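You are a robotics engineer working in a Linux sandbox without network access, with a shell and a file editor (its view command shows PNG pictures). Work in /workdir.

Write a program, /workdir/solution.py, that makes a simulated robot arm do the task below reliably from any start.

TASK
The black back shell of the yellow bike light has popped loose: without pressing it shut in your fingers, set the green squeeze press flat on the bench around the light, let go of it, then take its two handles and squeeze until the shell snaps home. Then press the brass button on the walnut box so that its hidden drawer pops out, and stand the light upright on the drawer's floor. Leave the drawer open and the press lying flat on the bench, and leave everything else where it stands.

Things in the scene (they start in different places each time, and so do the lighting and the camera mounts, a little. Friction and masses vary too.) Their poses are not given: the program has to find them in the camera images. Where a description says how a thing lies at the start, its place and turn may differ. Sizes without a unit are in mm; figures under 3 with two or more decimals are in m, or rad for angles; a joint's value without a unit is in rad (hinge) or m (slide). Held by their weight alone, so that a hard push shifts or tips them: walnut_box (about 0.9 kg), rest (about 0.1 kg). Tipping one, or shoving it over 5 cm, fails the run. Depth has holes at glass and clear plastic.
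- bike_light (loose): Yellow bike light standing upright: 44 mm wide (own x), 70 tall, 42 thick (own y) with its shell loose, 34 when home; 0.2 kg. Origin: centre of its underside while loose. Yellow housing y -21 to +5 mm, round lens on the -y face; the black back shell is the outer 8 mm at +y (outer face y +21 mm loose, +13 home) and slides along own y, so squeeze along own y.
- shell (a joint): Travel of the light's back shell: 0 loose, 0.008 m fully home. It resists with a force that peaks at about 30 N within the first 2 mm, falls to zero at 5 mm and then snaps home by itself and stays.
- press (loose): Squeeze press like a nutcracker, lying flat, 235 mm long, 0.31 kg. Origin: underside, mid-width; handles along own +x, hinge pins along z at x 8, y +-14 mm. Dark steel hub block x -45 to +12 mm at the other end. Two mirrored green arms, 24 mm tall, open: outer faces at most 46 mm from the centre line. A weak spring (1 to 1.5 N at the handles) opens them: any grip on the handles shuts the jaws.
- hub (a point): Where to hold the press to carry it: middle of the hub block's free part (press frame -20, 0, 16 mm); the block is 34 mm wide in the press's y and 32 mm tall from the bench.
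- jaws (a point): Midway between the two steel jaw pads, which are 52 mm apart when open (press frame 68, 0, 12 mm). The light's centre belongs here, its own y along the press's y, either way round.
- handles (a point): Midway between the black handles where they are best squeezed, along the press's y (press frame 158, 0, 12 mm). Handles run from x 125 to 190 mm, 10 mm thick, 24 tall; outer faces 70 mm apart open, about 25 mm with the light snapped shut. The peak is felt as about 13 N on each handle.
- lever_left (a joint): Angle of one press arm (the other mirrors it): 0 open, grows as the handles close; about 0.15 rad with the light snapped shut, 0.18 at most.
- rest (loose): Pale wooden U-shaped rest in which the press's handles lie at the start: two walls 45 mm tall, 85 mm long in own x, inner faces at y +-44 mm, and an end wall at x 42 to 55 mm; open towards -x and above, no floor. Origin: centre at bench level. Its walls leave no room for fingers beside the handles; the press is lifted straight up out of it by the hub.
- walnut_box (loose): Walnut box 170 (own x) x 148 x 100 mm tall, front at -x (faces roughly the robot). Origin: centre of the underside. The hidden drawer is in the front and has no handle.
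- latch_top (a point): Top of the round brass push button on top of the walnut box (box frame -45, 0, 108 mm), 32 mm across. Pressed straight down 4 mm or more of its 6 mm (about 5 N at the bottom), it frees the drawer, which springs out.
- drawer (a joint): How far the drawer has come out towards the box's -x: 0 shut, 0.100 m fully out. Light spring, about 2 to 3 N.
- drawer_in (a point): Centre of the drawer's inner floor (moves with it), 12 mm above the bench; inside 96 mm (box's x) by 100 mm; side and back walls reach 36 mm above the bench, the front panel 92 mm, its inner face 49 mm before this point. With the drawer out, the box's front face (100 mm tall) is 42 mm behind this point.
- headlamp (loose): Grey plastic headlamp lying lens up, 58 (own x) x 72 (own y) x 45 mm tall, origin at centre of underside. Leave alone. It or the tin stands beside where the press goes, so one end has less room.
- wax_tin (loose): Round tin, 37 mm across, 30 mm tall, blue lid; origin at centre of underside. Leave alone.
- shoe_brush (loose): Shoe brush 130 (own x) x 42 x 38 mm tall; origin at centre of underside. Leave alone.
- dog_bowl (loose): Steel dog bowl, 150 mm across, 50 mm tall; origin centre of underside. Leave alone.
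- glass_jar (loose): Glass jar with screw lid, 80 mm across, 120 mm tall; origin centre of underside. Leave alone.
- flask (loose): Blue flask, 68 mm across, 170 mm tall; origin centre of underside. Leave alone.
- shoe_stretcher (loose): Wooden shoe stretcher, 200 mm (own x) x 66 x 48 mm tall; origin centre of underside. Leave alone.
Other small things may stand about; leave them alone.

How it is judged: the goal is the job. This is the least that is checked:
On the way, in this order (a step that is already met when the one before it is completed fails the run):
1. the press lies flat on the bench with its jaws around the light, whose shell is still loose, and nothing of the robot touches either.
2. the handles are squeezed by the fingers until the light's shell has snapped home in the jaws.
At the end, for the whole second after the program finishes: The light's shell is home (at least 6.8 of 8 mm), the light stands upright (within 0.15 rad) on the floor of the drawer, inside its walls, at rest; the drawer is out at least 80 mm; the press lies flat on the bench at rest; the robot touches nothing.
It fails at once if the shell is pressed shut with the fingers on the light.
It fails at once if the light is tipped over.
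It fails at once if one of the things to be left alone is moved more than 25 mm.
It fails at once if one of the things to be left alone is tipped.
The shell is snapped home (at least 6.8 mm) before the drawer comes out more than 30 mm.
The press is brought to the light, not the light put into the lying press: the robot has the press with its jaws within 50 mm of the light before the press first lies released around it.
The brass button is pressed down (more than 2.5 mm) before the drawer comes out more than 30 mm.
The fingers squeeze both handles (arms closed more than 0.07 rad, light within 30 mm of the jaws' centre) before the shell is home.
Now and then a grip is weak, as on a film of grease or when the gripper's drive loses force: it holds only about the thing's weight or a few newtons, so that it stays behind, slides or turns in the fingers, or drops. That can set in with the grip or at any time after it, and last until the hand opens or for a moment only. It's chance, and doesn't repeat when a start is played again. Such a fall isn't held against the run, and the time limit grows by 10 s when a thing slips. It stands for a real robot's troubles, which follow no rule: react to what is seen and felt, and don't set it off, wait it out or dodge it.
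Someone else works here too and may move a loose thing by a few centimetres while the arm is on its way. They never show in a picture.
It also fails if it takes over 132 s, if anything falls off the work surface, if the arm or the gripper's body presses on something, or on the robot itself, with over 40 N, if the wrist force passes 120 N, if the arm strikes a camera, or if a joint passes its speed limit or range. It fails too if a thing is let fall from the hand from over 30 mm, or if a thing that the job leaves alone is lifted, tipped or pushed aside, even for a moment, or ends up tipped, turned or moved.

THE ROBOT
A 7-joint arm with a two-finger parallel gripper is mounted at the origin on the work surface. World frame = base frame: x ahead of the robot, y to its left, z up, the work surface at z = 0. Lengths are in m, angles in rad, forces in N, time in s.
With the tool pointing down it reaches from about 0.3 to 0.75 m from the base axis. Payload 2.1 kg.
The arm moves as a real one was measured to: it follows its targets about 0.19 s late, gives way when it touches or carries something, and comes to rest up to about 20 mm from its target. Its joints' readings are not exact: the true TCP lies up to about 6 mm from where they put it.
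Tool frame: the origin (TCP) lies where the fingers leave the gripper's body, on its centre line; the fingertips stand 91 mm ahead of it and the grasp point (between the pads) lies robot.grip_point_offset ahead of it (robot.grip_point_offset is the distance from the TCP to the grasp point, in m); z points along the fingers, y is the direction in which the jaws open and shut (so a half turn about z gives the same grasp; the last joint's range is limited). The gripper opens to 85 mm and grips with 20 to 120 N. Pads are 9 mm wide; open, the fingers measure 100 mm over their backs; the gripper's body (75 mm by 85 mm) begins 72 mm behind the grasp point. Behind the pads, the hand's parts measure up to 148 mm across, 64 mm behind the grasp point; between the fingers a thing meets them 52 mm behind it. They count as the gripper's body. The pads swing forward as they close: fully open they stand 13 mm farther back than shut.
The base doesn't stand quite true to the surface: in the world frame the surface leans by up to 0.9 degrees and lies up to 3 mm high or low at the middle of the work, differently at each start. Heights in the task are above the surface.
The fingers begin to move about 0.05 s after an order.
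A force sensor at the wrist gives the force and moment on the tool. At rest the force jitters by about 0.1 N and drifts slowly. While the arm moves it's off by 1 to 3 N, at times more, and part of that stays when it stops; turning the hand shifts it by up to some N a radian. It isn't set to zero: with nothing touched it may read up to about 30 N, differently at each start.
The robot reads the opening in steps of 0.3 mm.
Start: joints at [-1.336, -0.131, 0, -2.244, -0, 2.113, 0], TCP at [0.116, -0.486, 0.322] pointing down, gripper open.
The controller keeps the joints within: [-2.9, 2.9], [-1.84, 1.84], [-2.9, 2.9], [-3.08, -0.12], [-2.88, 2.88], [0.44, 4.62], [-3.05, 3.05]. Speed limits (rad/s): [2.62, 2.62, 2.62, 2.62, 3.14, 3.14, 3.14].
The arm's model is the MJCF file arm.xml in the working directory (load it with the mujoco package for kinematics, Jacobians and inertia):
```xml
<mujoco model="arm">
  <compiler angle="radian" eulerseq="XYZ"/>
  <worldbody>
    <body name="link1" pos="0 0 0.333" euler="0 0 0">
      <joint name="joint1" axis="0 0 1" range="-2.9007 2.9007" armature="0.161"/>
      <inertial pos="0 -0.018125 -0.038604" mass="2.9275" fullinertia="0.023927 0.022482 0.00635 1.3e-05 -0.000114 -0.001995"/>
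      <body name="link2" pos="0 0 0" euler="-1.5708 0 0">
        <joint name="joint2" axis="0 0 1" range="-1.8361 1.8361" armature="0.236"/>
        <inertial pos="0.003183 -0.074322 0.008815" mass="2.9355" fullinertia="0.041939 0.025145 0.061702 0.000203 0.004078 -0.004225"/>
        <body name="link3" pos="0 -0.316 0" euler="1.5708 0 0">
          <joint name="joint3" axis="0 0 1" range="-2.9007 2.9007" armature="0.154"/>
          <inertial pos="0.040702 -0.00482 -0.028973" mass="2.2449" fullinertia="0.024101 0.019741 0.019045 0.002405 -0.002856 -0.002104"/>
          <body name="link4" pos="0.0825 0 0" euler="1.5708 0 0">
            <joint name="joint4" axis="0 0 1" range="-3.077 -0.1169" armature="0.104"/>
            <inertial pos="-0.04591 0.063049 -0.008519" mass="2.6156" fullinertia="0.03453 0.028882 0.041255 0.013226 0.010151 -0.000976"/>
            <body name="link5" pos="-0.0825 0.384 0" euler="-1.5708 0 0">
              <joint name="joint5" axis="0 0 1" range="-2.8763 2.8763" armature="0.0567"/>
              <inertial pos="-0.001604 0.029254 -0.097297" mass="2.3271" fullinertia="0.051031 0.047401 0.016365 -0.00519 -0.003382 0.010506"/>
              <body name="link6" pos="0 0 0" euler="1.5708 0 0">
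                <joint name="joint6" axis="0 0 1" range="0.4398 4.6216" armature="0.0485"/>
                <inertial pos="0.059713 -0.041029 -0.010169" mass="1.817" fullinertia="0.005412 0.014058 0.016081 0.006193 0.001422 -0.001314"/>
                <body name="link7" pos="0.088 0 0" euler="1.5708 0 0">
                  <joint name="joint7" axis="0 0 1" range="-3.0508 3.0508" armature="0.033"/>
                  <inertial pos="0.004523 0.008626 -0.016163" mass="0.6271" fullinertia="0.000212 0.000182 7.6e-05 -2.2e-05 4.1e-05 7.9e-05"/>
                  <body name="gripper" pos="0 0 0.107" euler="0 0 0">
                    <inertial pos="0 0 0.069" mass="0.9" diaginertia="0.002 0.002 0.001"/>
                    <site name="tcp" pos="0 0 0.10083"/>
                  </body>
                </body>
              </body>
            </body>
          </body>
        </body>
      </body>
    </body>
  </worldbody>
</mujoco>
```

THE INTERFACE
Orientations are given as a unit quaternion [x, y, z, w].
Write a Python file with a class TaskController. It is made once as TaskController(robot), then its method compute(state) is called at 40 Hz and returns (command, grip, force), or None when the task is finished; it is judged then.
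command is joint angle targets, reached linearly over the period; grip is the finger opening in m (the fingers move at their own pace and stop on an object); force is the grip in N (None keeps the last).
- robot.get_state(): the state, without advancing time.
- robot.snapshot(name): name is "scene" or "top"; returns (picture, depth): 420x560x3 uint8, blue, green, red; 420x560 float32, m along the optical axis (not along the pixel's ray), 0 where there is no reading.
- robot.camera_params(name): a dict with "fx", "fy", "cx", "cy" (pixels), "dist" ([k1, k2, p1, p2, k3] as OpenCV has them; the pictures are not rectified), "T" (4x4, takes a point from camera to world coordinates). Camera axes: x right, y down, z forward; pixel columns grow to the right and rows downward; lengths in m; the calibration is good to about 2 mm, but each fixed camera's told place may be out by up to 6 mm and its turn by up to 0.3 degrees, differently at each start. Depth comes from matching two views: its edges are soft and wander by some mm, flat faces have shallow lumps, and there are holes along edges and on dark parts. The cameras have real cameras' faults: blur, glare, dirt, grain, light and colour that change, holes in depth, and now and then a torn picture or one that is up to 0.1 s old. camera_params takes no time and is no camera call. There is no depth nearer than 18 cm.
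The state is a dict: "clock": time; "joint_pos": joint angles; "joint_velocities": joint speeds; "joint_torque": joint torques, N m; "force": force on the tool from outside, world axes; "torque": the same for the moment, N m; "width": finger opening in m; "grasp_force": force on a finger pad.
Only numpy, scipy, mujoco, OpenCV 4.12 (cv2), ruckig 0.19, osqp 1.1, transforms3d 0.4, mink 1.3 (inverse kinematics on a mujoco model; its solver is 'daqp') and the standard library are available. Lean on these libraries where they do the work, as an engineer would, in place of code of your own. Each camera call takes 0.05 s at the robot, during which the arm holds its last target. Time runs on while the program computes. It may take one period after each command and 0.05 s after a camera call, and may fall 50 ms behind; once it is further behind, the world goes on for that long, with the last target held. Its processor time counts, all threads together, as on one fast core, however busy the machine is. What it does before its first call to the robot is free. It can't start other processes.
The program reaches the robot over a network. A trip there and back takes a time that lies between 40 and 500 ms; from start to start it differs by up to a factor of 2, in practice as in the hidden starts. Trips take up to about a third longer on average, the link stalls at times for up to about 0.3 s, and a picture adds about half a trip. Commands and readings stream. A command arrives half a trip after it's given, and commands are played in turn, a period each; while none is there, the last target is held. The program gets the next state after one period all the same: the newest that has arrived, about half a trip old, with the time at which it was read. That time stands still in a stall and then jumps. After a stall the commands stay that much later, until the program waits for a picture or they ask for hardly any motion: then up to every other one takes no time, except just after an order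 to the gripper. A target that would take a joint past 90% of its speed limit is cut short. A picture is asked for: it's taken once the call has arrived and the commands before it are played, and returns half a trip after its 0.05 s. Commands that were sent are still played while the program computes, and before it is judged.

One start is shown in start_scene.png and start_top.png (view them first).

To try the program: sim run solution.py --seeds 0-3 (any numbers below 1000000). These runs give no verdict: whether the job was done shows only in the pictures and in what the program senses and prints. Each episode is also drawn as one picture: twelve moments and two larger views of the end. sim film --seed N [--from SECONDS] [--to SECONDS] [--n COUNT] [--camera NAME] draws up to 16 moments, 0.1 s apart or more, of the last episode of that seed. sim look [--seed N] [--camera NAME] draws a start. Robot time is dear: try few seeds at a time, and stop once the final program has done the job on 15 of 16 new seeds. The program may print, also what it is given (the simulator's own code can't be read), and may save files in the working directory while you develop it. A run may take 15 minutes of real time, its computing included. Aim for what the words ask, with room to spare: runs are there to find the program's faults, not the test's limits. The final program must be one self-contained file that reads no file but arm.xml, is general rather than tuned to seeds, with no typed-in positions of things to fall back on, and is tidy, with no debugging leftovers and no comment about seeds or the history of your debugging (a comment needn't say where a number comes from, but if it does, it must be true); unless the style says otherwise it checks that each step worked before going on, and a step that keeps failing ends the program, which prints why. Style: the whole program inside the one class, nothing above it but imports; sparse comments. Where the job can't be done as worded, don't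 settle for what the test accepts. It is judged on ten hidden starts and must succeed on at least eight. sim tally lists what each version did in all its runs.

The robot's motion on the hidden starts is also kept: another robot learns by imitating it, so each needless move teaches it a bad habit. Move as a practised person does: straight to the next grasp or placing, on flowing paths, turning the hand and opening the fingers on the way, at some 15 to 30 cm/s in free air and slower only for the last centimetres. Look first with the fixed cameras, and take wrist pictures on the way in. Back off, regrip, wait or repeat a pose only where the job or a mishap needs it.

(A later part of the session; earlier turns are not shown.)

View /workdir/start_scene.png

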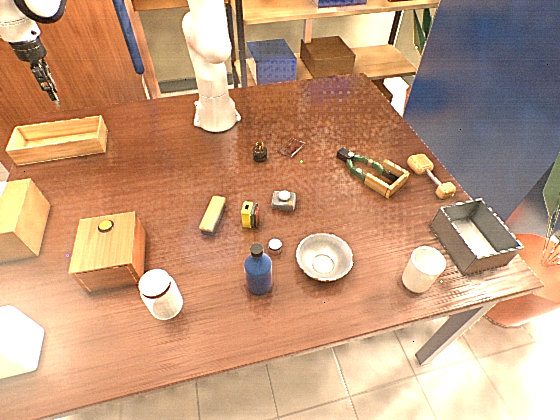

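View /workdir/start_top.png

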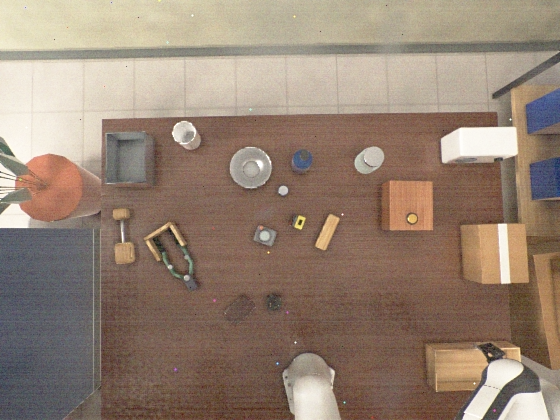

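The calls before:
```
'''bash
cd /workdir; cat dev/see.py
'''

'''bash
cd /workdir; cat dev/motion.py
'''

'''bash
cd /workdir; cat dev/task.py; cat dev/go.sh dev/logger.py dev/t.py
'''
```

```text
    def find(self, view, name):
        """Search the whole reach for a thing lying on the bench."""
        turns = {'box': np.arange(-4, 5) * 0.2, 'press': np.arange(36) * np.pi / 18, 'light': np.arange(16) * np.pi / 8}
        T, _ = self.search(view, name, self.turned(self.pose(*self.MIDDLE), turns[name]), (0.22, 0.45))
        finer = np.arange(24) * np.pi / 12 if name == 'light' else np.arange(-2, 3) * 0.06
        T, score = self.search(view, name, self.turned(T, finer), 0.015)
        if score < self.FOUND[name]:
            raise self.Mishap(f'the {name} is not to be seen')
        return T

    def survey(self):
        """First look: level both cameras on the bench, find the things, and make the cameras agree on them."""
        self.cams = [self.open_camera(name) for name in ('top', 'scene')]
        self.first_views = views = [self.shoot(cam) for cam in self.cams]
        middle, planes = self.pose(*self.MIDDLE), []
        for view in views:
            view.cam.gain += 0.6 * self.bench_frame(view)[2] / view.cam.T[2, 3]
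            planes.append(self.bench_frame(view))
            view.cam.T = middle @ np.linalg.inv(self.nudged(middle, planes[-1])) @ view.cam.T
        self.bench = self.nudged(middle, np.mean(planes, axis=0)) @ np.linalg.inv(middle)
        self.at, self.roll = self.waypoint(self.hand()), self.hand()[2, 1]

        things, spots = {name: self.find(views[0], name) for name in self.FOUND}, []
        for view in views:
            for name in self.FOUND:
                things[name] = self.search(view, name, [things[name]], 0.02)[0]
            things['rest'] = things['press'] @ self.pose(self.REST)
            for group in (['box'], ['press', 'rest'], ['light']):
                things.update(self.refine([view], things, dict.fromkeys(group, self.LYING)))
            spots.append(np.array([complex(*things[name][:2, 3]) for name in self.FOUND]))
        trust = np.array([self.in_sight(name, things).min() for name in self.FOUND]) ** 2 + 1e-3
        mapped = np.polyval(np.polyfit(*spots, 1, w=trust), spots[0])
        if (np.abs(mapped - spots[1]) * trust).max() > 0.004:
            raise self.Mishap('the cameras disagree on where the things are')
        spots[1] = mapped
        agreed = np.mean(spots, axis=0)
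        for cam, own in zip(self.cams, spots):
            factor, shift = np.polyfit(own, agreed, 1)
            place = factor * complex(*cam.T[:2, 3]) + shift
            cam.T = self.nudged(cam.T, np.r_[0, 0, 0, 0, 0, np.angle(factor)])
            cam.T[:3, 3] = place.real, place.imag, cam.T[2, 3] * abs(factor)
            cam.gain *= abs(factor)
        for name, spot in zip(self.FOUND, agreed):
            things[name][:2, 3] = spot.real, spot.imag
        things['rest'] = things['press'] @ self.pose(self.REST)
        for group in (['box'], ['press', 'rest'], ['light']):
            things.update(self.refine(views, things, dict.fromkeys(group, self.LYING)))
        self.things = things
        self.map_clutter(views[0], 0.2)

    def map_clutter(self, view, ceiling):
        """Map what stands on the bench and has no model; round anything above the ceiling the old map stands."""
        points = self.cloud(view)
        high = cv2.dilate((points[..., 2] > ceiling).astype(np.uint8), np.ones((11, 11))) > 0
        u, v = np.clip(self.project(view.cam, self.clutter), 0, (559, 419)).astype(int).T
        kept, points = self.clutter[high[v, u]], points[~high]
        distance = np.hypot(points[:, 0], points[:, 1])
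        points = points[(points[:, 2] > 0.016) & (distance > 0.2) & (distance < 1.0)]
        for name, T in self.layout().items():
            if name not in self.BOUNDS:
                continue
            lower, upper = np.transpose(self.BOUNDS[name])
            local, margin = self.apply(np.linalg.inv(T), points), 0.016 if name in ('press', 'rest') else 0.026
            points = points[((local < lower - margin) | (local > upper + margin)).any(1)]
        neighbours = cKDTree(points[:, :2]).query_ball_point(points[::2, :2], 0.009, return_length=True)
        self.clutter = np.vstack([kept, points[::2][neighbours > 5]])

    def obstacles(self, without=(), leeway=0.0):
        """Points on top of everything on the bench; the box is widened by the leeway."""
        points = [self.clutter]
        for name, T in self.layout().items():
            for x, y, z in () if name in without else self.SOLID.get(name, ()):
                x, y = np.add((x, y), np.array([-leeway, leeway]) * (name == 'box'))
                grid = np.meshgrid(*(np.linspace(*span, 2 + int(np.ptp(span) / 0.012)) for span in (x, y)), z)
                points.append(self.apply(T, np.stack(grid, -1).reshape(-1, 3)))
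        return np.vstack(points)

    def layout(self, hand=None):
        """The things, the drawer and the hand as they are believed to be."""
        hand = self.hand() if hand is None else hand
        poses = {**self.things, 'drawer': self.things['box'] @ self.pose(-self.drawer_travel), 'hand': hand}
        if self.held:
            poses[self.held] = hand @ self.in_hand
        return poses

    def in_sight(self, name, layout):
        """The share of a thing that each camera would see."""
        shares = []
        for view in self.first_views:
            window = self.window(view.cam, self.corners(name, layout[name]), 5)
            self.stage({name: layout[name]})
            geom = self.render(view.cam, window)[0][0]
            worth = np.where(self.geom_tinted[geom], 1, 0.2 * (geom >= 0))
            self.stage(layout)
            front, points, _ = (layer[0] for layer in self.render(view.cam, window))
            hidden = cv2.dilate(((front >= 0) & ~self.part_of(name, front)).astype(np.uint8), np.ones((2, 2))) > 0
            hidden |= self.screened(view, window, np.maximum(points[..., 2], 0.05))
            shares.append(worth[~hidden].sum() / max(worth.sum(), 1))
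        return np.array(shares)

    def viewpoint(self, path, names):
        """The last waypoint of a path from which the hand leaves enough of these things in sight."""
        options = []
        for waypoint in path[::-4]:
            if np.linalg.norm((waypoint - path[-1])[:2]) > 0.2 or waypoint[2] < path[-1][2] - 0.01:
                break
            layout = self.layout(self.frame(waypoint))
            options.append((min(self.in_sight(name, layout).max() / self.ENOUGH[name] for name in names), waypoint))
            if options[-1][0] > 1:
                break
        return max(options, key=lambda option: option[0])[1]

    def look(self, *names, both=False):
        """Pictures of these things: from the scene camera, and from the top one where that helps."""
        yield from self.wait(0.15)
        top, scene = np.transpose([self.in_sight(name, self.layout(self.frame(self.at))) for name in names])
        helps = (top > 0.25) & (both | (scene < [self.ENOUGH[name] for name in names]))
        views = [self.shoot(cam) for cam in self.cams[not helps.any():]]
        print('look %.1f' % self.state['clock'], names, top.round(2), scene.round(2))
        return views

    def hand_error(self, view):
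        """How far the open hand stands beside its reading, from the mirror symmetry of its fingers seen face on."""
        hand = self.hand()
        y, z = np.meshgrid(np.arange(-90, 91) * 1e-3, np.arange(6, 81, 2) * 1e-3)
        pixels = self.project(view.cam, self.apply(hand, np.dstack([0 * y, y, z]))).reshape(*y.shape, 2)
        b, g, r = cv2.split(cv2.remap(view.picture, pixels.astype(np.float32), None, cv2.INTER_LINEAR))
        redness = cv2.GaussianBlur(r - (g + b) / 2, (0, 0), 1.5)
        redness = np.clip(redness, *np.percentile(redness, (10, 65)))
        scores = cv2.matchTemplate(redness, redness[:, -29:27:-1].copy(), cv2.TM_CCOEFF_NORMED)[0]
        facing = abs(np.cos(np.arctan2(*(view.cam.T - hand)[1::-1, 3]) - self.yaw_of(hand)))
        error = (scores.argmax() - 28) * 0.5e-3
        print('hand error', error, scores.max(), round(facing, 2))
        return hand[:3, 1] * error * facing * (scores.max() > 0.7 and facing > 0.55 and abs(error) < 0.0135)

    def drawer_out(self, view):
        """The drawer's travel, from the depth of its front panel's inner face."""
        x, y, z = self.apply(np.linalg.inv(self.things['box']), self.cloud(view).reshape(-1, 3)).T
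        panel = x[(x > -0.21) & (x < -0.1) & (np.abs(y) < 0.045) & (z > 0.045) & (z < 0.08)]
        return -np.median(panel) - 0.076 if len(panel) > 30 else 0.0

    def spot(self, views, name, guesses, reach):
        """The best match among the guesses, in the view that shows most of the thing."""
        layout = self.layout()
        view = views[np.argmax((self.in_sight(name, layout) + (0, 0.1))[-len(views):])]
        return self.search(view, name, guesses, reach, layout)

    def track(self, views, name, also=()):
        """Find a standing or lying thing again near where it was; returns whether it has been moved."""
        before = self.things[name]
        turns = np.arange(-4, 5) * (0.13 if name == 'light' else 0.06)
        T, score = self.spot(views, name, self.turned(before, turns), 0.06)
        same = self.spot(views, name, [before], 0.0)[1]
        moved = score > max(self.FOUND[name], same + (0.005 if name == 'box' else 0.05))
        if not moved and same < 0.7 * self.FOUND[name]:
            raise self.Mishap(f'the {name} is not where it was', name)
        if moved:
            for other in (name, *also):
                self.things[other] = T @ np.linalg.inv(before) @ self.things[other]
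        moved |= name in self.handled
        self.handled.discard(name)
        deviations = self.LYING if moved else self.LYING / 10
        self.things.update(self.refine(views, self.layout(), dict.fromkeys((name, *also), deviations)))
        print('track', name, moved, round(score, 2), round(same, 2), self.offset(self.things[name], before)[[0, 1, 5]].round(4))
        return moved
```

```text
    # ------------------------------------------------------------------ the arm

    @staticmethod
    def swing(width):
        """How far the fingertips stand back from their shut place at this opening."""
        return 0.0567 - np.sqrt(0.057 ** 2 - (width / 2 - 0.006) ** 2)

    def frame(self, waypoint, roll=0.0):
        T = self.pose(*waypoint[:3])
        T[:3, :3] = Rotation.from_euler('ZYX', [*waypoint[3:], roll]).as_matrix()
        return T

    def waypoint(self, T):
        return np.r_[T[:3, 3], self.yaw_of(T), -np.arcsin(T[2, 0])]

    def hand(self):
        self.sensed.qpos[:] = self.state['joint_pos']
        mujoco.mj_kinematics(self.arm, self.sensed)
        T = self.pose(*self.sensed.site_xpos[0])
        T[:3, :3] = self.sensed.site_xmat[0].reshape(3, 3) * (1, -1, -1)
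        return np.linalg.inv(self.bench) @ T @ self.pose(z=-self.TIP)

    def servo(self):
        """Joint targets, offset so that the arm's soft servo supplies the torque the planned motion needs."""
        self.roll *= 0.93
        T = self.bench @ self.frame(self.at, self.roll) @ self.pose(z=self.TIP) @ np.diag([1, -1, -1, 1])
        self.ik_tasks[0].set_target(mink.SE3.from_matrix(T))
        for _ in range(2):
            self.ik.integrate_inplace(mink.solve_ik(self.ik, self.ik_tasks, 1.0, 'daqp', 1e-6, limits=self.ik_limits), 1.0)
        q, data = self.ik.q, self.ik.data
        speed = (q - self.planned[-1]) / self.DT
        acceleration = np.clip((speed - self.joint_speed) / self.DT, -4, 4)
        self.joint_speed = speed
        self.planned.append(q)

        J, inertial = np.zeros((6, 7)), np.zeros(7)
        mujoco.mj_jacBody(self.arm, data, J[:3], J[3:], self.arm.nbody - 1)
        mujoco.mj_crb(self.arm, data)
        mujoco.mj_mulM(self.arm, data, inertial, acceleration)
        K, D = (joint + J.T @ tool @ J for joint, tool in (self.STIFFNESS, self.DAMPING))
        load = 9.81 * (self.BARE_LOAD + self.load)
        weight = J.T @ np.r_[0, 0, load[0], np.cross(T[:3, :2] @ load[1:], (0, 0, 1))]

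        # The reading is late by an uncertain time: only its distance from a stretch of the past plan is an error.
        past, read = np.array(self.planned)[-self.lag - 5:-self.lag + 3], self.state['joint_pos']
        self.free_for = 0 if self.touching else self.free_for + 1
        error = (np.clip(read, past.min(0), past.max(0)) - read) * (self.free_for > self.lag + 10)
        error -= np.clip(error, -4e-4, 4e-4)
        lean = speed * self.DT / 1e-3 + np.clip(error / 0.01, -0.15, 0.15) * (np.abs(speed) < 0.02)
        self.slip_side = np.clip(self.slip_side + np.clip(lean, -0.35, 0.35), -1, 1)
        if np.ptp(past, axis=0).max() < 0.04:
            self.trim = np.clip(self.trim + 0.7 * self.DT * K @ np.clip(error, -0.003, 0.003), -0.5, 0.5)
        torque = D @ speed + inertial + weight + self.TORQUE_OFFSET + 0.92 * self.FRICTION * self.slip_side + self.trim
        return q + np.linalg.solve(K, torque)

    def feel(self):
        self.sensed.qpos[:] = self.state['joint_pos']
        mujoco.mj_kinematics(self.arm, self.sensed)
        mujoco.mj_comPos(self.arm, self.sensed)
        J = np.zeros((3, 7))
        mujoco.mj_jacBody(self.arm, self.sensed, J, None, self.arm.nbody - 1)
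        lever = (0.003, 0.005, 0.14 + 0.18 * self.load[0])  # first moment of the mass below the sensor
        if not self.felt or self.state['clock'] > self.felt[-1][0]:
            self.felt.append(np.r_[self.state['clock'], J @ self.state['joint_velocities'],
                                   self.state['force'], self.state['torque'], self.sensed.xmat[-1].reshape(3, 3) @ lever])

    def wrench(self, samples=3):
        """Force and moment on the hand, less what its own and its load's inertia and tilt account for."""
        felt = np.array(self.felt)[-samples - 1:]
        acceleration = (felt[-1, 1:4] - felt[0, 1:4]) / max(felt[-1, 0] - felt[0, 0], self.DT)
        force, moment, lever = felt[-samples:, 4:].mean(0).reshape(3, 3)
        return np.r_[force + (1 + self.load[0]) * acceleration, moment + np.cross(lever, acceleration + (0, 0, 9.81))]

    # ------------------------------------------------------------------ moves

    def leg(self, delta, speed, acceleration=0.6):
        """A jerk-limited straight move, as offsets from its start, one row a period."""
        length = max(np.linalg.norm(delta[:3]), 0.23 * np.linalg.norm(delta[3:]), 1e-5)
        order, trajectory = ruckig.InputParameter(1), ruckig.Trajectory(1)
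        order.target_position = [length]
        order.max_velocity, order.max_acceleration, order.max_jerk = [speed], [acceleration], [3.0]
        ruckig.Ruckig(1).calculate(order, trajectory)
        times = np.arange(self.DT, trajectory.duration + self.DT, self.DT)
        return np.outer([trajectory.at_time(min(t, trajectory.duration))[0][0] / length for t in times], delta)

    def blend(self, *legs):
        """Path from here that adds up overlapping legs, each given as (first period, offsets)."""
        count = max(start + len(leg) for start, leg in legs)
        return self.at + sum(np.pad(np.pad(leg, ((start, 0), (0, 0))), ((0, count - start - len(leg)), (0, 0)), 'edge')
                             for start, leg in legs)

    def follow(self, path, stop=None):
        """Play a path; if `stop` comes true on the way, brake and return True."""
        for waypoint in path:
            step, self.at = waypoint - self.at, waypoint
            yield
            if stop and stop():
                for share in np.linspace(1, 0, 3 + int(np.linalg.norm(step[:3]) / 0.001))[1:]:
                    self.at = self.at + share * step
                    yield
                return True
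        return False

    def wait(self, seconds, stop=None):
        return (yield from self.follow([self.at] * int(seconds / self.DT), stop))

    def move(self, goal, speed, stop=None):
        return (yield from self.follow(self.blend((0, self.leg(goal - self.at, speed))), stop))

    def descent(self, goal, hover, *stages):
        """Path that lines up over the goal as it starts down; each stage is (height where it ends, speed)."""
        if self.far_from(goal):
            across = self.journey(np.r_[goal[:2], hover, goal[3:]]) - self.at
        else:
            across = self.leg((goal - self.at) * (1 - self.UP), 0.12)
        legs, start, z = [(0, across)], max(len(across) - 9, 0), self.at[2] + across[-1, 2]
        for end, speed in (*stages, (goal[2], 0.035)):
            end = min(max(end, goal[2]), z)
            legs.append((start, self.leg(self.UP * (end - z), speed)))
            start, z = start + max(len(legs[-1][1]) - 10, 0), end
        return self.blend(*legs)

    def far_from(self, goal):
        return np.linalg.norm((goal - self.at)[:2]) > 0.014 or abs(goal[3] - self.at[3]) > 0.15

    def outline(self, width, held=None, in_hand=None):
        """Boxes (x range, y range, underside) that the hand and what it holds take up, in the hand's frame."""
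        half = width / 2
        boxes = [((-.005, .005), (-half - .008, half + .008), 0.0), ((-.012, .012), (-half - .03, half + .03), 0.058),
                 ((-.02, .02), (-.074, .074), 0.08), ((-.04, .04), (-.043, .043), 0.09), ((-.09, .09), (-.09, .09), 0.19)]
        for x, y, _ in self.SOLID.get(held, ()):
            points = self.apply(in_hand, np.stack(np.meshgrid(x, y, 0), -1).reshape(-1, 3))
            boxes.append((*np.c_[points.min(0), points.max(0)][:2], points[:, 2].min()))
        return boxes

    def gaps(self, waypoint, boxes, points):
        """For each box, the points' horizontal distances from it and the hand heights that would clear them."""
        local = self.apply(np.linalg.inv(self.pose(*waypoint[:2], 0, waypoint[3])), points)
        for x, y, underside in boxes:
            beyond = np.abs(local[:, :2] - (np.mean(x), np.mean(y))) - (np.ptp(x) / 2, np.ptp(y) / 2)
            yield np.hypot(*np.maximum(beyond, 0).T), local[:, 2] - underside

    def room(self, waypoint, boxes, points):
        return min(np.min(gap[height > waypoint[2] - 0.004], initial=1) for gap, height in self.gaps(waypoint, boxes, points))

    def route(self, start, goal, boxes, points):
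        """The level part of a journey, kept away from the arm's base, and the height needed along it."""
        across = self.leg((goal - start) * (1, 1, 0, 1, 1), 0.28)
        share, radius = np.linalg.norm(across, axis=1), np.hypot(*(start + across)[:, :2].T)
        share /= share[-1] + 1e-12
        bulge = max(min(0.35, radius[0], radius[-1]) - radius.min(), 0)
        across[:, :2] += np.outer(4 * share * (1 - share) * bulge / radius.min(), (start + across)[radius.argmin(), :2])
        line = (start + across)[:, :2]
        points = points[((points[:, :2] > line.min(0) - 0.26) & (points[:, :2] < line.max(0) + 0.26)).all(1)]
        needed = [max(np.max(height[gap < 0.02], initial=-1) for gap, height in self.gaps(start + offset, boxes, points))
                  for offset in across[::4]]
        return across, np.repeat(needed, 4)[:len(across)] + 0.012

    def journey(self, goal):
        """One flowing path: up, over whatever is in the way, and down to the goal."""
        width = self.state['width'] if self.held else max(self.state['width'], self.grip)
        points = self.obstacles([self.held], 0.0 if self.drawer_travel else 0.03)
        across, needed = self.route(self.at, goal, self.outline(width, self.held, self.in_hand), points)
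        if self.held:
            # A load goes nearly straight up first, so that a poor hold is felt before it is dragged anywhere.
            needed = np.maximum(needed + 0.006, min(goal[2] - 0.015, 0.085))
        for end in (0, -1):
            needed[np.abs((across - across[end]) * (1, 1, 0, 0.2, 0)).max(1) < 0.002] = -1
        cruise = max(needed.max() + (0.006 if needed.max() > goal[2] - 0.003 else 0), goal[2], self.at[2])
        rise = self.leg(self.UP * (cruise - self.at[2]), 0.13 if self.held else 0.2)

        def clears(path, start):
            return (path[start:start + len(across), 2] >= needed).all()

        start = next(k for k in range(len(rise) + 1) if clears(self.blend((0, rise), (k, across)), k))
        for pace in (0.05, 0.1, 0.2):
            sink = self.leg(self.UP * (goal[2] - cruise), pace)
            first = max(start + len(across) - len(sink), len(rise) - 4, 0)
            for k in range(first, max(first, start + len(across)) + 3, 2):
                path = self.blend((0, rise), (start, across), (k, sink))
                if clears(path, start):
                    break
            if len(path) <= start + len(across) + 4:
                break
        return path

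    def wrist_ok(self, waypoint):
        return abs(np.arctan2(waypoint[1], waypoint[0]) - waypoint[3]) < 2.85

    def over(self, T, z):
        """Waypoint above a pose, with the nearer of the two hand turns that give the same grasp."""
        options = [np.r_[T[:2, 3], z, self.yaw_of(T) + k * np.pi, 0] for k in range(-2, 3)]
        return min(filter(self.wrist_ok, options), key=lambda w: abs(w[3] - self.at[3]))

    def close(self, force, rise=0.0):
        """Shut the fingers on something; returns the opening at which they stop."""
        self.touching, self.grip, self.grip_force = True, 0.0, force
        start, readings = self.state['width'], deque(maxlen=6)

        def stopped():
            readings.append((self.state['clock'], self.state['width']))
            time, width = np.ptp(readings, axis=0)
            return time > 0.09 and width < 5e-4 and self.state['width'] < start - 0.002

        yield from self.move(self.at + rise * self.UP, 0.03)
        yield from self.wait(2.0, stopped)
        return self.state['width']

    def release(self, width):
        self.held, self.load, self.grip, self.grip_force = None, np.zeros(3), width, 40.0
        yield from self.wait(0.15 + max(width - self.state['width'], 0) / 0.14)
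        self.touching = False

    def feel_down(self, path, push):
        """Go down the path, and a little further if need be, until something pushes back; returns whether it did."""
        free, goal = self.wrench(6)[2], path[-1]

        def met():
            self.touching = self.at[2] < goal[2] + 0.008
            return self.wrench()[2] - free > push

        found = ((yield from self.follow(path, met)) or (yield from self.wait(self.lag * self.DT, met))
                 or (yield from self.move(goal - 0.012 * self.UP, 0.02, met)) or (yield from self.wait(self.lag * self.DT, met)))
        self.touching = True
        return found

    def reach_down(self, path, name):
        """Bring the open fingers down round a thing, unless they land on something."""
        free = self.wrench(6)[2]
        if (yield from self.follow(path, lambda: self.wrench()[2] - free > 5 and self.hand()[2, 3] > path[-1, 2] + 0.004)):
            raise self.Mishap(f'a finger came down on something at the {name}')

    def let_go(self, width, floor=0.0):
        """Stop leaning on the thing that has been set down, and open the fingers."""
        yield from self.move(np.r_[self.at[:2], self.hand()[2, 3], self.at[3:]], 0.06)
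        T = self.hand() @ self.in_hand
        self.things[self.held] = self.pose(*T[:2, 3], floor, self.yaw_of(T))
        self.handled.add(self.held)
        yield from self.release(width)

    def learn(self, shift):
        """Take in that the hand is `shift` away from where its joints put it."""
        self.bench = self.bench @ self.pose(*-shift)
        self.at = self.at + np.r_[shift, 0, 0]
```

```text
    # ------------------------------------------------------------------ the job

    def next_step(self):
        if not self.things:
            return self.survey
        if not self.shell_travel:
            return self.squeeze if self.press_is_set() else self.set_press
        if not self.drawer_travel:
            return self.open_drawer
        return self.stow_light if self.held or not self.in_drawer(self.things['light']) else None

    def run(self):
        failures, lost, step = Counter(), (), self.survey
        while step:
            try:
                for name in lost:
                    yield from self.seek(name)
                lost = ()
                while step := self.next_step():
                    yield from step() or ()
            except self.Mishap as mishap:
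                reason, *lost = mishap.args
                print(f'{self.state["clock"]:.1f} s, {step.__name__}: {reason}')
                failures[step] += 1
                if failures[step] == 5:
                    print(f'Giving up: {step.__name__} keeps failing')
                    return
        print(f'Done at {self.state["clock"]:.1f} s')

    def seek(self, name):
        """Draw the arm back out of the top camera's view and find a lost thing anew."""
        yield from self.travel(np.r_[self.at[:2] * 0.3 / np.hypot(*self.at[:2]), max(self.at[2], 0.15), self.at[3:]])
        yield from self.wait(0.15)
        views = [self.shoot(cam) for cam in self.cams]
        T = self.find(views[0], name)
        if name == 'light':
            top = self.cloud(views[0], self.window(views[0].cam, self.apply(T, (0, -0.006, 0.07)), 2))[..., 2]
            if not np.nanmedian(top) > 0.057:
                raise self.Mishap('the light is not standing', name)
            T[2, 3] = self.FLOOR * self.in_drawer(T)
        deviations = self.LYING
        if name == 'press':
            # A fallen press may lean on something, with its lowest corner on the bench.
            leanings = [T @ self.frame(np.array([0, 0, 0, 0, pitch]), roll)
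                        for pitch in (0, -0.1, -0.2, 0.1, 0.2) for roll in (0, .25, -.25, .5, -.5)]
            leanings = [self.pose(z=-self.apply(L, self.PRESS_FEET)[:, 2].min()) @ L for L in leanings]
            hits = [[self.search(view, name, [L], 0.015) for view in views] for L in leanings]
            T = min(hits, key=lambda pair: np.linalg.norm((pair[0][0] - pair[1][0])[:2, 3]) * 10 - pair[0][1] - pair[1][1])[0][0]
            deviations = np.array([0.02, 0.02, 0.01, 0.1, 0.1, 0.3])
        self.things.update(self.refine(views, {**self.layout(), name: T}, {name: deviations}, 16))
        self.handled.add(name)
        if not self.shell_travel and (self.held or self.lies_flat(self.things['press'])):
            self.map_clutter(views[0], 0.11)
        print('seek', name, self.waypoint(self.things[name]).round(3))

    def press_is_set(self):
        press = self.things['press']
        x, y, _, turn, _ = self.waypoint(np.linalg.inv(press) @ self.things['light'])
        return (not self.held and abs(x - self.JAWS) < 0.017 and abs(y) < 0.011 and abs(np.sin(turn)) < 0.3
                and self.lies_flat(press))

    def lies_flat(self, press):
        return self.apply(press, self.PRESS_FEET)[:, 2].max() < 0.012

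    def drawer_floor(self):
        return self.things['box'] @ self.pose(-0.030 - self.drawer_travel, 0, self.FLOOR)

    def in_drawer(self, light):
        return bool(self.drawer_travel) and np.abs((np.linalg.inv(self.drawer_floor()) @ light)[:2, 3]).max() < 0.036

    def load_watch(self):
        """A test that comes true when the fingers have lost their load, or the press has swung down in them."""
        usual, drift, count = 0.09 if self.hand()[2, 3] < 0.02 else None, 0.0, 0

        def slipped():
            nonlocal usual, drift, count
            if self.state['width'] < 0.024:
                return True
            count += self.held == 'press' and self.hand()[2, 3] > 0.02
            if count < 6:
                return False
            # The sensor's zero wanders as the hand turns, so only a quick fall of the press's moment counts.
            moment = (self.wrench(6) - self.empty)[3:] @ self.layout()['press'][:3, 1]
            usual = moment if usual is None else usual + drift
            change = moment - usual
            usual, drift = usual + 0.1 * change, drift + 0.004 * change
            return not -0.048 < change < 0.1

        return slipped

    def carry(self, goal):
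        while (yield from self.follow(self.journey(goal), self.load_watch())):
            self.check_held()
            yield from self.sight_press((yield from self.look('press', both=True)))

    def check_held(self):
        if self.state['width'] < 0.024:
            name = self.held
            self.things[name] = self.layout()[name] @ self.pose(z=-self.layout()[name][2, 3])
            self.held, self.load = None, np.zeros(3)
            raise self.Mishap(f'the {name} slipped out of the fingers', name)

    def put_press_down(self, reason, trailing=False):
        """Lay the press on the nearest free patch of bench, letting it swing level in the fingers, and start over.

        Trailing handles are only drawn along the bench where nothing is in their way; else it goes down where it is.
        """
        in_hand = self.pose(yaw=np.round(self.yaw_of(self.in_hand) / np.pi) * np.pi) @ self.pose(-self.HUB, 0, -self.HUB_HEIGHT)
        here, boxes = np.r_[self.at[:2], self.HUB_HEIGHT, self.at[3], 0], self.outline(0.055, 'press', in_hand)
        points = self.obstacles(['press'])
        points = points[np.linalg.norm(points[:, :2] - here[:2], axis=1) < 0.48]
        tip = self.apply(in_hand, (0.19, 0, 0))[0]

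        def effort(w):
            return np.linalg.norm((w - here)[:2]) + abs(complex(*(w - here)[:2]) + tip * (np.exp(1j * w[3]) - np.exp(1j * here[3])))

        def free(w):
            return (self.wrist_ok(w) and 0.3 < np.hypot(*w[:2]) < 0.74 and self.room(w, boxes, points) > (0.006 if trailing else 0.02)
                    and not (trailing and any(self.room(way, boxes[-2:], points) <= 0 for way in np.linspace(here, w, 6))))

        steps = np.arange(-6, 7) * (0.02 if trailing else 0.03)
        spots = sorted((here + (x, y, 0, turn, 0) for x, y, turn in product(steps, steps, np.arange(-3, 4) * 0.2)), key=effort)
        goal = self.picked_at if effort(self.picked_at) < 0.03 and trailing else next(filter(free, spots), here)
        print('put down', (goal - here).round(3))
        above = np.r_[goal[:2], self.at[2], goal[3:]]
        yield from self.move(above, 0.1) if trailing else self.travel(above)
        self.grip_force = 30.0
        yield from self.feel_down(self.descent(goal - 0.008 * self.UP, self.at[2], (0.03, 0.08)), 5.0)
        self.in_hand = in_hand
        yield from self.let_go(0.06)
        raise self.Mishap(reason, *([] if goal is self.picked_at else ['press']))

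    def travel(self, goal, width=None):
        """Go to a waypoint; the fingers take their new opening once the hand is up."""
        path, self.touching = self.journey(goal), False
        peak = np.argmax(path[:, 2] > path[:, 2].max() - 0.02)
        yield from self.follow(path[:peak])
        self.grip = self.grip if width is None else width
        yield from self.follow(path[peak:])

    def approach(self, name, goal, width, also=()):
        """Go towards `goal()`, which depends on a thing's pose, and look on the way in case the thing was moved."""
        yield from self.travel(self.viewpoint(self.journey(goal()), [name]), width)
        views = yield from self.look(name)
        self.track(views, name, also)
        return views

    def layings(self, light, points, skews=(0, .06, -.06, .12, -.12), slides=(0, .008, -.008)):
        """Ways to lay the press round the light: (cost, press pose in the light's frame, place on the handles, room)."""
        points = points[np.linalg.norm(points[:, :2] - light[:2, 3], axis=1) < 0.24]
        in_hand = self.pose(-self.HUB, 0, -self.HUB_HEIGHT)
        carrying, squeezing = self.outline(0.05, 'press', in_hand), self.outline(self.OPEN)
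        for end in (0, np.pi):
            options = []
            for skew, slide in product(skews, slides):
                laid = self.pose(yaw=end + skew) @ self.pose(slide - self.JAWS)
                hub = self.waypoint(light @ laid @ np.linalg.inv(in_hand))
                at_hub = self.room(hub, carrying, points)
                for place in self.HANDLES + np.array([0, -0.015, 0.015]):
                    handles = self.waypoint(light @ laid @ self.pose(place))
                    room = min(at_hub, self.room(handles, squeezing, points))
                    stretch = max(np.hypot(*handles[:2]), np.hypot(*hub[:2])) - 0.74
                    options.append((500 * max(0.014 - room, 0) + 15 * abs(skew) + 100 * abs(slide)
                                    + 30 * abs(place - self.HANDLES) + 40 * max(stretch, 0), laid, place, room))
                if options[0][0] == 0:
                    break
            yield min(options, key=lambda option: option[0])

    def plan_laying(self, start, in_hand):
        """The best way to lay the press, and the hand's turn there, when the hand carries it from `start`."""
        light, points, options = self.things['light'], self.obstacles(['press', 'light']), []
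        for cost, laid, place, room in self.layings(light, points):
            goal = self.waypoint(light @ laid @ np.linalg.inv(in_hand))
            for turn in goal[3] + np.array([-2, 0, 2]) * np.pi:
                goal[3] = turn
                if self.wrist_ok(goal):
                    height = self.route(start, goal, self.outline(0.034, 'press', in_hand), points)[1].max()
                    options.append(SimpleNamespace(cost=cost + 0.6 * abs(turn - start[3]) + 15 * max(height - 0.1, 0),
                                                   laid=laid, place=place, room=room, turn=turn))
        return min(options, key=lambda option: option.cost, default=SimpleNamespace(cost=np.inf, room=0))

    def make_room(self):
        """Where the press cannot lie round the light, shift the light a little, held by its yellow sides."""
        points, with_press = self.obstacles(['press', 'light']), self.obstacles(['light'])
        shifts = sorted(product(np.arange(-5, 6) * 0.015, np.arange(-5, 6) * 0.015, (0, .3, -.3, .6, -.6)),
                        key=lambda shift: np.hypot(*shift[:2]) + 0.06 * abs(shift[2]))
        places = (self.things['light'] @ self.pose(x, y, 0, turn) for x, y, turn in shifts)
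        place = next((T for T in places if self.room(self.waypoint(T), [((-.022, .022), (-.022, .022), 0)], with_press) > 0.012
                      and min(option[0] for option in self.layings(T, points, [0], [0])) < 0.1), None)
        if place is None or self.shifts == 3:
            raise self.Mishap('there is no room for the press near the light')
        self.shifts += 1
        print('The press has no room round the light; shifting the light first')
        if not self.held:
            yield from self.take_light(np.pi / 2)
        goal = self.waypoint(place @ np.linalg.inv(self.in_hand))
        goal[3] = self.at[3] + self.wrap(goal[3] - self.at[3])
        yield from self.carry(goal + 0.015 * self.UP)
        yield from self.stand_light(goal, 0.0)

    def take_press(self):
        options = []
        for flip in (0, np.pi):
            in_hand = self.pose(yaw=flip) @ self.pose(-self.HUB, 0, -self.HUB_HEIGHT)
            pick = self.waypoint(self.things['press'] @ np.linalg.inv(in_hand))
            pick[3] = np.arctan2(pick[1], pick[0]) + self.wrap(pick[3] - np.arctan2(pick[1], pick[0]))
            if self.wrist_ok(pick):
                plan = self.plan_laying(pick, in_hand)
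                options.append((plan.cost + 0.2 * abs(pick[3] - self.at[3]), plan, flip, pick[3]))
        _, self.plan, flip, turn = min(options, key=lambda option: option[0])
        print('plan', round(self.plan.cost, 2), 'room', round(self.plan.room, 4), self.waypoint(self.plan.laid).round(3), self.plan.place, 'flip', flip, 'turn', round(self.plan.turn, 2))
        if self.plan.room < 0.004:
            yield from self.make_room()
            return

        def hub(z=0.06):
            T = self.things['press'] @ self.pose(self.HUB, 0, 0, flip)
            return np.r_[T[:2, 3], T[2, 3] + z, turn + self.wrap(self.yaw_of(T) - turn), 0]

        in_rest = np.linalg.norm(((self.things['press'] @ self.pose(self.REST)) - self.things['rest'])[:2, 3]) < 0.02
        opening = 0.066 if self.room(hub(0), self.outline(0.066), self.obstacles(['press'])) > 0.006 else 0.052
        views = yield from self.approach('press', hub, opening, ['rest'] * int(in_rest))
        self.learn(self.hand_error(views[-1]))
        yield from self.reach_down(self.descent(hub(self.HUB_HEIGHT), hub()[2], (hub(0.014)[2], 0.13)), 'hub')
        self.empty = self.wrench(6)
        if not 0.026 < (yield from self.close(80)) < 0.047:
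            yield from self.release(opening)
            raise self.Mishap('the hub was missed', 'press')
        hand = self.hand()
        x, _, z, _, pitch = self.waypoint(np.linalg.inv(hand @ self.pose(yaw=flip)) @ self.things['press'])
        self.in_hand = self.pose(yaw=flip) @ self.frame(np.array([x, 0, z, 0, pitch]))
        self.held, self.touching, self.picked_at = 'press', False, self.at
        self.load = 0.31 * np.array([1, 0.035 * np.cos(flip), 0])

    def laying(self, height):
        goal = self.waypoint(self.pose(z=height) @ self.things['light'] @ self.plan.laid @ np.linalg.inv(self.in_hand))
        goal[3] = self.plan.turn + self.wrap(goal[3] - self.plan.turn)
        return goal

    def sight_press(self, views):
        """Measure how the press hangs in the hand; if it has swung down, put it down to take it afresh."""
        self.check_held()
        layout = self.layout()
        expected, pivot = layout['press'], layout['hand'] @ self.pose(0, 0, 0.013, self.yaw_of(self.in_hand))
        swings = [pivot @ self.frame(np.array([0, 0, 0, 0, pitch]), roll) @ np.linalg.inv(pivot) @ expected for pitch, roll in
                  ((-.12, 0), (.12, 0), (.25, 0), (.4, 0), (.6, 0), (0, .3), (0, -.3), (0, .6), (0, -.6))]
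        layout['press'], score = self.spot(views, 'press', [expected], 0.012)
        swung, better = max((self.spot(views, 'press', [T], 0.008) for T in swings), key=lambda hit: hit[1])
        if better > score + 0.06:
            layout['press'], score = swung, better
        seen = self.refine(views, layout, {'press': np.array([0.006, 0.006, 0.002, 0.02, 0.02, 0.03])}, 12)['press']
        _, pitch, roll = Rotation.from_matrix(pivot[:3, :3].T @ seen[:3, :3]).as_euler('ZYX')
        print('held', round(score, 2), round(better, 2), self.offset(np.linalg.inv(expected) @ seen, np.eye(4)).round(4), 'pitch %.3f' % pitch)
        if score < 0.4 or abs(pitch) > 0.18 or abs(roll) > 0.1:
            yield from self.put_press_down('the press turned in the fingers', pitch > 0.18)
        self.settle_press(seen)

    def settle_press(self, seen):
        """The fingers centre the press, so what it is off sideways is the hand's own error."""
        expected = self.layout()['press']
        side = expected[:3, 1] * (1, 1, 0)
        self.learn(side * (side @ (seen - expected)[:3, 3]))
        self.in_hand = np.linalg.inv(self.hand()) @ seen

    def set_press(self):
        if self.held == 'light':
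            yield from self.make_room()
        while not self.held:
            yield from self.take_press()
        for _ in range(3):
            yield from self.carry(self.viewpoint(self.journey(self.laying(0.09)), ['light', 'press']))
            views = yield from self.look('light', 'press', both=True)
            yield from self.sight_press(views)
            if not self.track(views, 'light'):
                break
            self.plan = self.plan_laying(self.at, self.in_hand)
            if self.plan.room < 0.003:
                yield from self.put_press_down('the light was moved to where the press has no room')
            if abs(self.plan.turn - self.at[3]) < 1.3:
                break
        far, turn = np.linalg.norm((self.laying(0.09) - self.at)[:2]), abs(self.laying(0.09)[3] - self.at[3])
        if self.far_from(self.laying(0.09)):
            yield from self.carry(self.laying(0.09))
        if far > 0.1 or turn > 0.3:
            views = yield from self.look('press', both=True)
            self.check_held()
            layout = self.layout()
            seen = self.refine(views, layout, {'press': np.array([0.003, 0.003, 0.001, 0.003, 0.003, 0.004])})['press']
            print('again', self.offset(np.linalg.inv(layout['press']) @ seen, np.eye(4)).round(4))
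            self.settle_press(seen)
        base, free = self.laying(0)[2], self.wrench(6)
        landed = yield from self.feel_down(self.descent(self.laying(-0.007), base + 0.09, (base + 0.076, 0.1),
                                                        (base + 0.06, 0.05), (base + 0.012, 0.11)), 2.5)
        self.check_held()
        press = self.layout()['press']
        print('landed', landed, round(press[2, 3], 4))
        if press[2, 3] > 0.012:
            # The roll of the push tells which jaw came down on the light; the next try aims off the other way.
            aside = np.sign((self.wrench() - free)[3:] @ press[:3, 0]) * 0.003 * (press[2, 3] > 0.055)
            self.plan.laid = self.plan.laid @ self.pose(y=aside)
            yield from self.move(np.r_[self.at[:2], base + 0.09, self.at[3:]], 0.12)
            self.touching = False
            yield from self.wait(self.lag * self.DT)
            if aside:
                raise self.Mishap('a jaw came down on the light')
            raise self.Mishap('the press met something on the way down', 'light')
        yield from self.let_go(0.05)

    def squeeze(self):
        def handles(z=0.05):
            return self.over(self.things['press'] @ self.pose(self.plan.place), z)

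        def room(place):
            return self.room(self.over(self.things['press'] @ self.pose(place), 0), self.outline(self.OPEN), self.obstacles(['press']))

        views = yield from self.approach('press', handles, self.OPEN)
        self.things.update(self.refine(views, self.layout(), {'light': self.LYING}))
        print('light in press', self.waypoint(np.linalg.inv(self.things['press']) @ self.things['light']).round(4))
        if not self.press_is_set():
            raise self.Mishap('the light is not in the jaws')
        try:
            yield from self.reach_down(self.descent(handles(0.0), 0.05, (0.022, 0.12)), 'handles')
        except self.Mishap:
            self.plan.place = max((x for x in (0.132, 0.158, 0.184) if abs(x - self.plan.place) > 0.012), key=room)
            raise
        width = yield from self.close(40, 0.005)
        print('squeezed', width)
        yield from self.release(0.08)
        self.handled |= {'press', 'light'}
        # With the shell home the arms have turned about 0.15 rad, with it loose less than 0.1.
        if not 0.125 < (0.070 - width) / 2 / (self.plan.place - 0.008) < 0.2:
            raise self.Mishap('the shell did not snap')
        self.shell_travel = 0.008

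    def open_drawer(self):
        def button(z=0.13):
            x, y, _ = self.apply(self.things['box'], (-0.045, 0, 0))
            return np.r_[x, y, z, np.clip(self.at[3], np.arctan2(y, x) - 2.8, np.arctan2(y, x) + 2.8), 0]

        yield from self.approach('box', button, 0.0)
        pushed = yield from self.feel_down(self.descent(button(0.085), 0.13, (0.108, 0.1)), 6.5)
        print('button', pushed, self.hand()[2, 3].round(4))
        if not pushed:
            raise self.Mishap('the button was not felt')
        self.drawer_travel = 0.1

    def take_light(self, across):
        """Grip the light along its y, or along its x if `across` is a quarter turn."""
        spot = self.pose(0, -0.004, 0, across)

        def light(z=0.09):
            return self.over(self.things['light'] @ spot, z)

        views = yield from self.approach('light', light, 0.07 if across else 0.06)
        if self.drawer_travel:
            print('drawer', self.drawer_out(views[-1]))
        if self.drawer_travel and self.drawer_out(views[-1]) < 0.08:
            self.drawer_travel = 0.0
            raise self.Mishap('the drawer is not out')
        yield from self.reach_down(self.descent(light(0.032), 0.09, (0.04, 0.11)), 'light')
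        width = yield from self.close(50)
        print('light width', width)
        if abs(width - (0.041 if across else 0.031)) > 0.005:
            yield from self.release(0.07)
            raise self.Mishap('the light was missed', 'light')
        turn = np.round(self.wrap(self.yaw_of(self.things['light'] @ spot) - self.at[3]) / np.pi) * np.pi
        self.in_hand = self.pose(0, 0, -self.hand()[2, 3], turn) @ np.linalg.inv(spot)
        self.held, self.touching, self.load = 'light', False, np.array([0.2, 0, 0])

    def stand_light(self, goal, floor):
        landed = yield from self.feel_down(self.descent(goal - 0.006 * self.UP, self.at[2], (goal[2] + 0.012, 0.1)), 2.0)
        self.check_held()
        print('landed', landed, self.layout()['light'][2, 3].round(4))
        if not landed:
            raise self.Mishap('the light was not felt to land')
        yield from self.let_go(self.state['width'] + 0.024, floor)

    def stow_light(self):
        def floor(z=0.0):
            return self.over(self.drawer_floor(), self.FLOOR - self.in_hand[2, 3] + z)

        if not self.held:
            yield from self.take_light(0)
        yield from self.carry(floor(0.045))
        self.track((yield from self.look('box')), 'box')
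        yield from self.stand_light(floor(), self.FLOOR)
        yield from self.move(np.r_[self.at[:2], 0.115, self.at[3:]], 0.2)
        views = yield from self.look('box')
        light, score = self.search(views[-1], 'light', [self.things['light']], 0.012, self.layout())
        print('final', round(score, 2), (light - self.things['light'])[:2, 3].round(4), self.drawer_out(views[-1]))
        if score < 0.4:
            raise self.Mishap('the light is not seen standing in the drawer', 'light')
cd /workdir; cat dev/{head,const,vision,see,motion,task}.py > solution.py; cat solution.py dev/logger.py $EXTRA > dev/dbg.py
for s in "$@"; do sim run dev/dbg.py --seeds $s | grep -v -e '^1 run' -e printed: | sed 's/peaks.*limit)://' | head -70; mv data/run_*.pkl data/r$s.pkl; done

import pickle, time, traceback, os
Base = TaskController
class TaskController(Base):
    def __init__(s, robot):
        s.L=[]; s.snaps=[]; s.fits=[]; s.t0=time.time_ns()
        Base.__init__(s, robot)
    def shoot(s, cam):
        v=Base.shoot(s,cam); s.snaps.append(dict(k=len(s.L),cam=cam.name,T=cam.T.copy(),gain=cam.gain,pic=np.clip(v.picture+.5,0,255).astype(np.uint8),depth=v.depth.astype(np.float16),st=s.robot.get_state(),things={k:T.copy() for k,T in s.things.items()},bench=getattr(s,'bench',np.eye(4)).copy(),shell=s.shell_travel,drawer=s.drawer_travel,in_hand=s.in_hand,held=s.held)); return v
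    def compute(s, st):
        try: r=Base.compute(s,st)
        except Exception: print(traceback.format_exc()); r=None
        if r is not None: s.L.append(dict(st=st,at=s.at.copy(),q=s.ik.q,cmd=r[0],grip=r[1],hand=s.hand(),trim=s.trim.copy(),side=s.slip_side.copy(),lag=s.lag,touch=s.touching,load=s.load.copy(),w=s.wrench(6)))
        if r is None or len(s.L)%1700==0:
            pickle.dump(dict(L=s.L,snaps=s.snaps,things=s.things,cp={n:s.robot.camera_params(n) for n in ('top','scene')}),open('/workdir/data/run_%d.pkl'%s.t0,'wb'))
        return r
from rp import *
import io,contextlib
for f in (21,7,8,9,20,22,23,24,25,0,10,11,13):
    d=pickle.load(open(f'data/r{f}.pkl','rb')); S=d['snaps']; first=[replay(d,i)[1] for i in (0,1)]
    for k in (0,1):
        first[k].cam=next((replay(d,i)[1].cam for i in range(2,len(S)) if S[i]['cam']==S[k]['cam']),first[k].cam)
    print('==',f); c,v=replay(d,2); c.hand_error(v)
    for i,s in enumerate(S):
        if s['held']=='press' and s['cam']=='scene':
            c,v=replay(d,i); c.first_views=first; V=[v]
            if S[i-1]['cam']=='top' and S[i-1]['k']==s['k']: V=[replay(d,i-1)[1],v]
            if c.in_sight('press',c.layout()).max()<.45: continue
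            c.at=c.waypoint(c.hand()); c.put_press_down=lambda *a:(print('   PUT DOWN',a) or ())
            list(c.sight_press(V))
```

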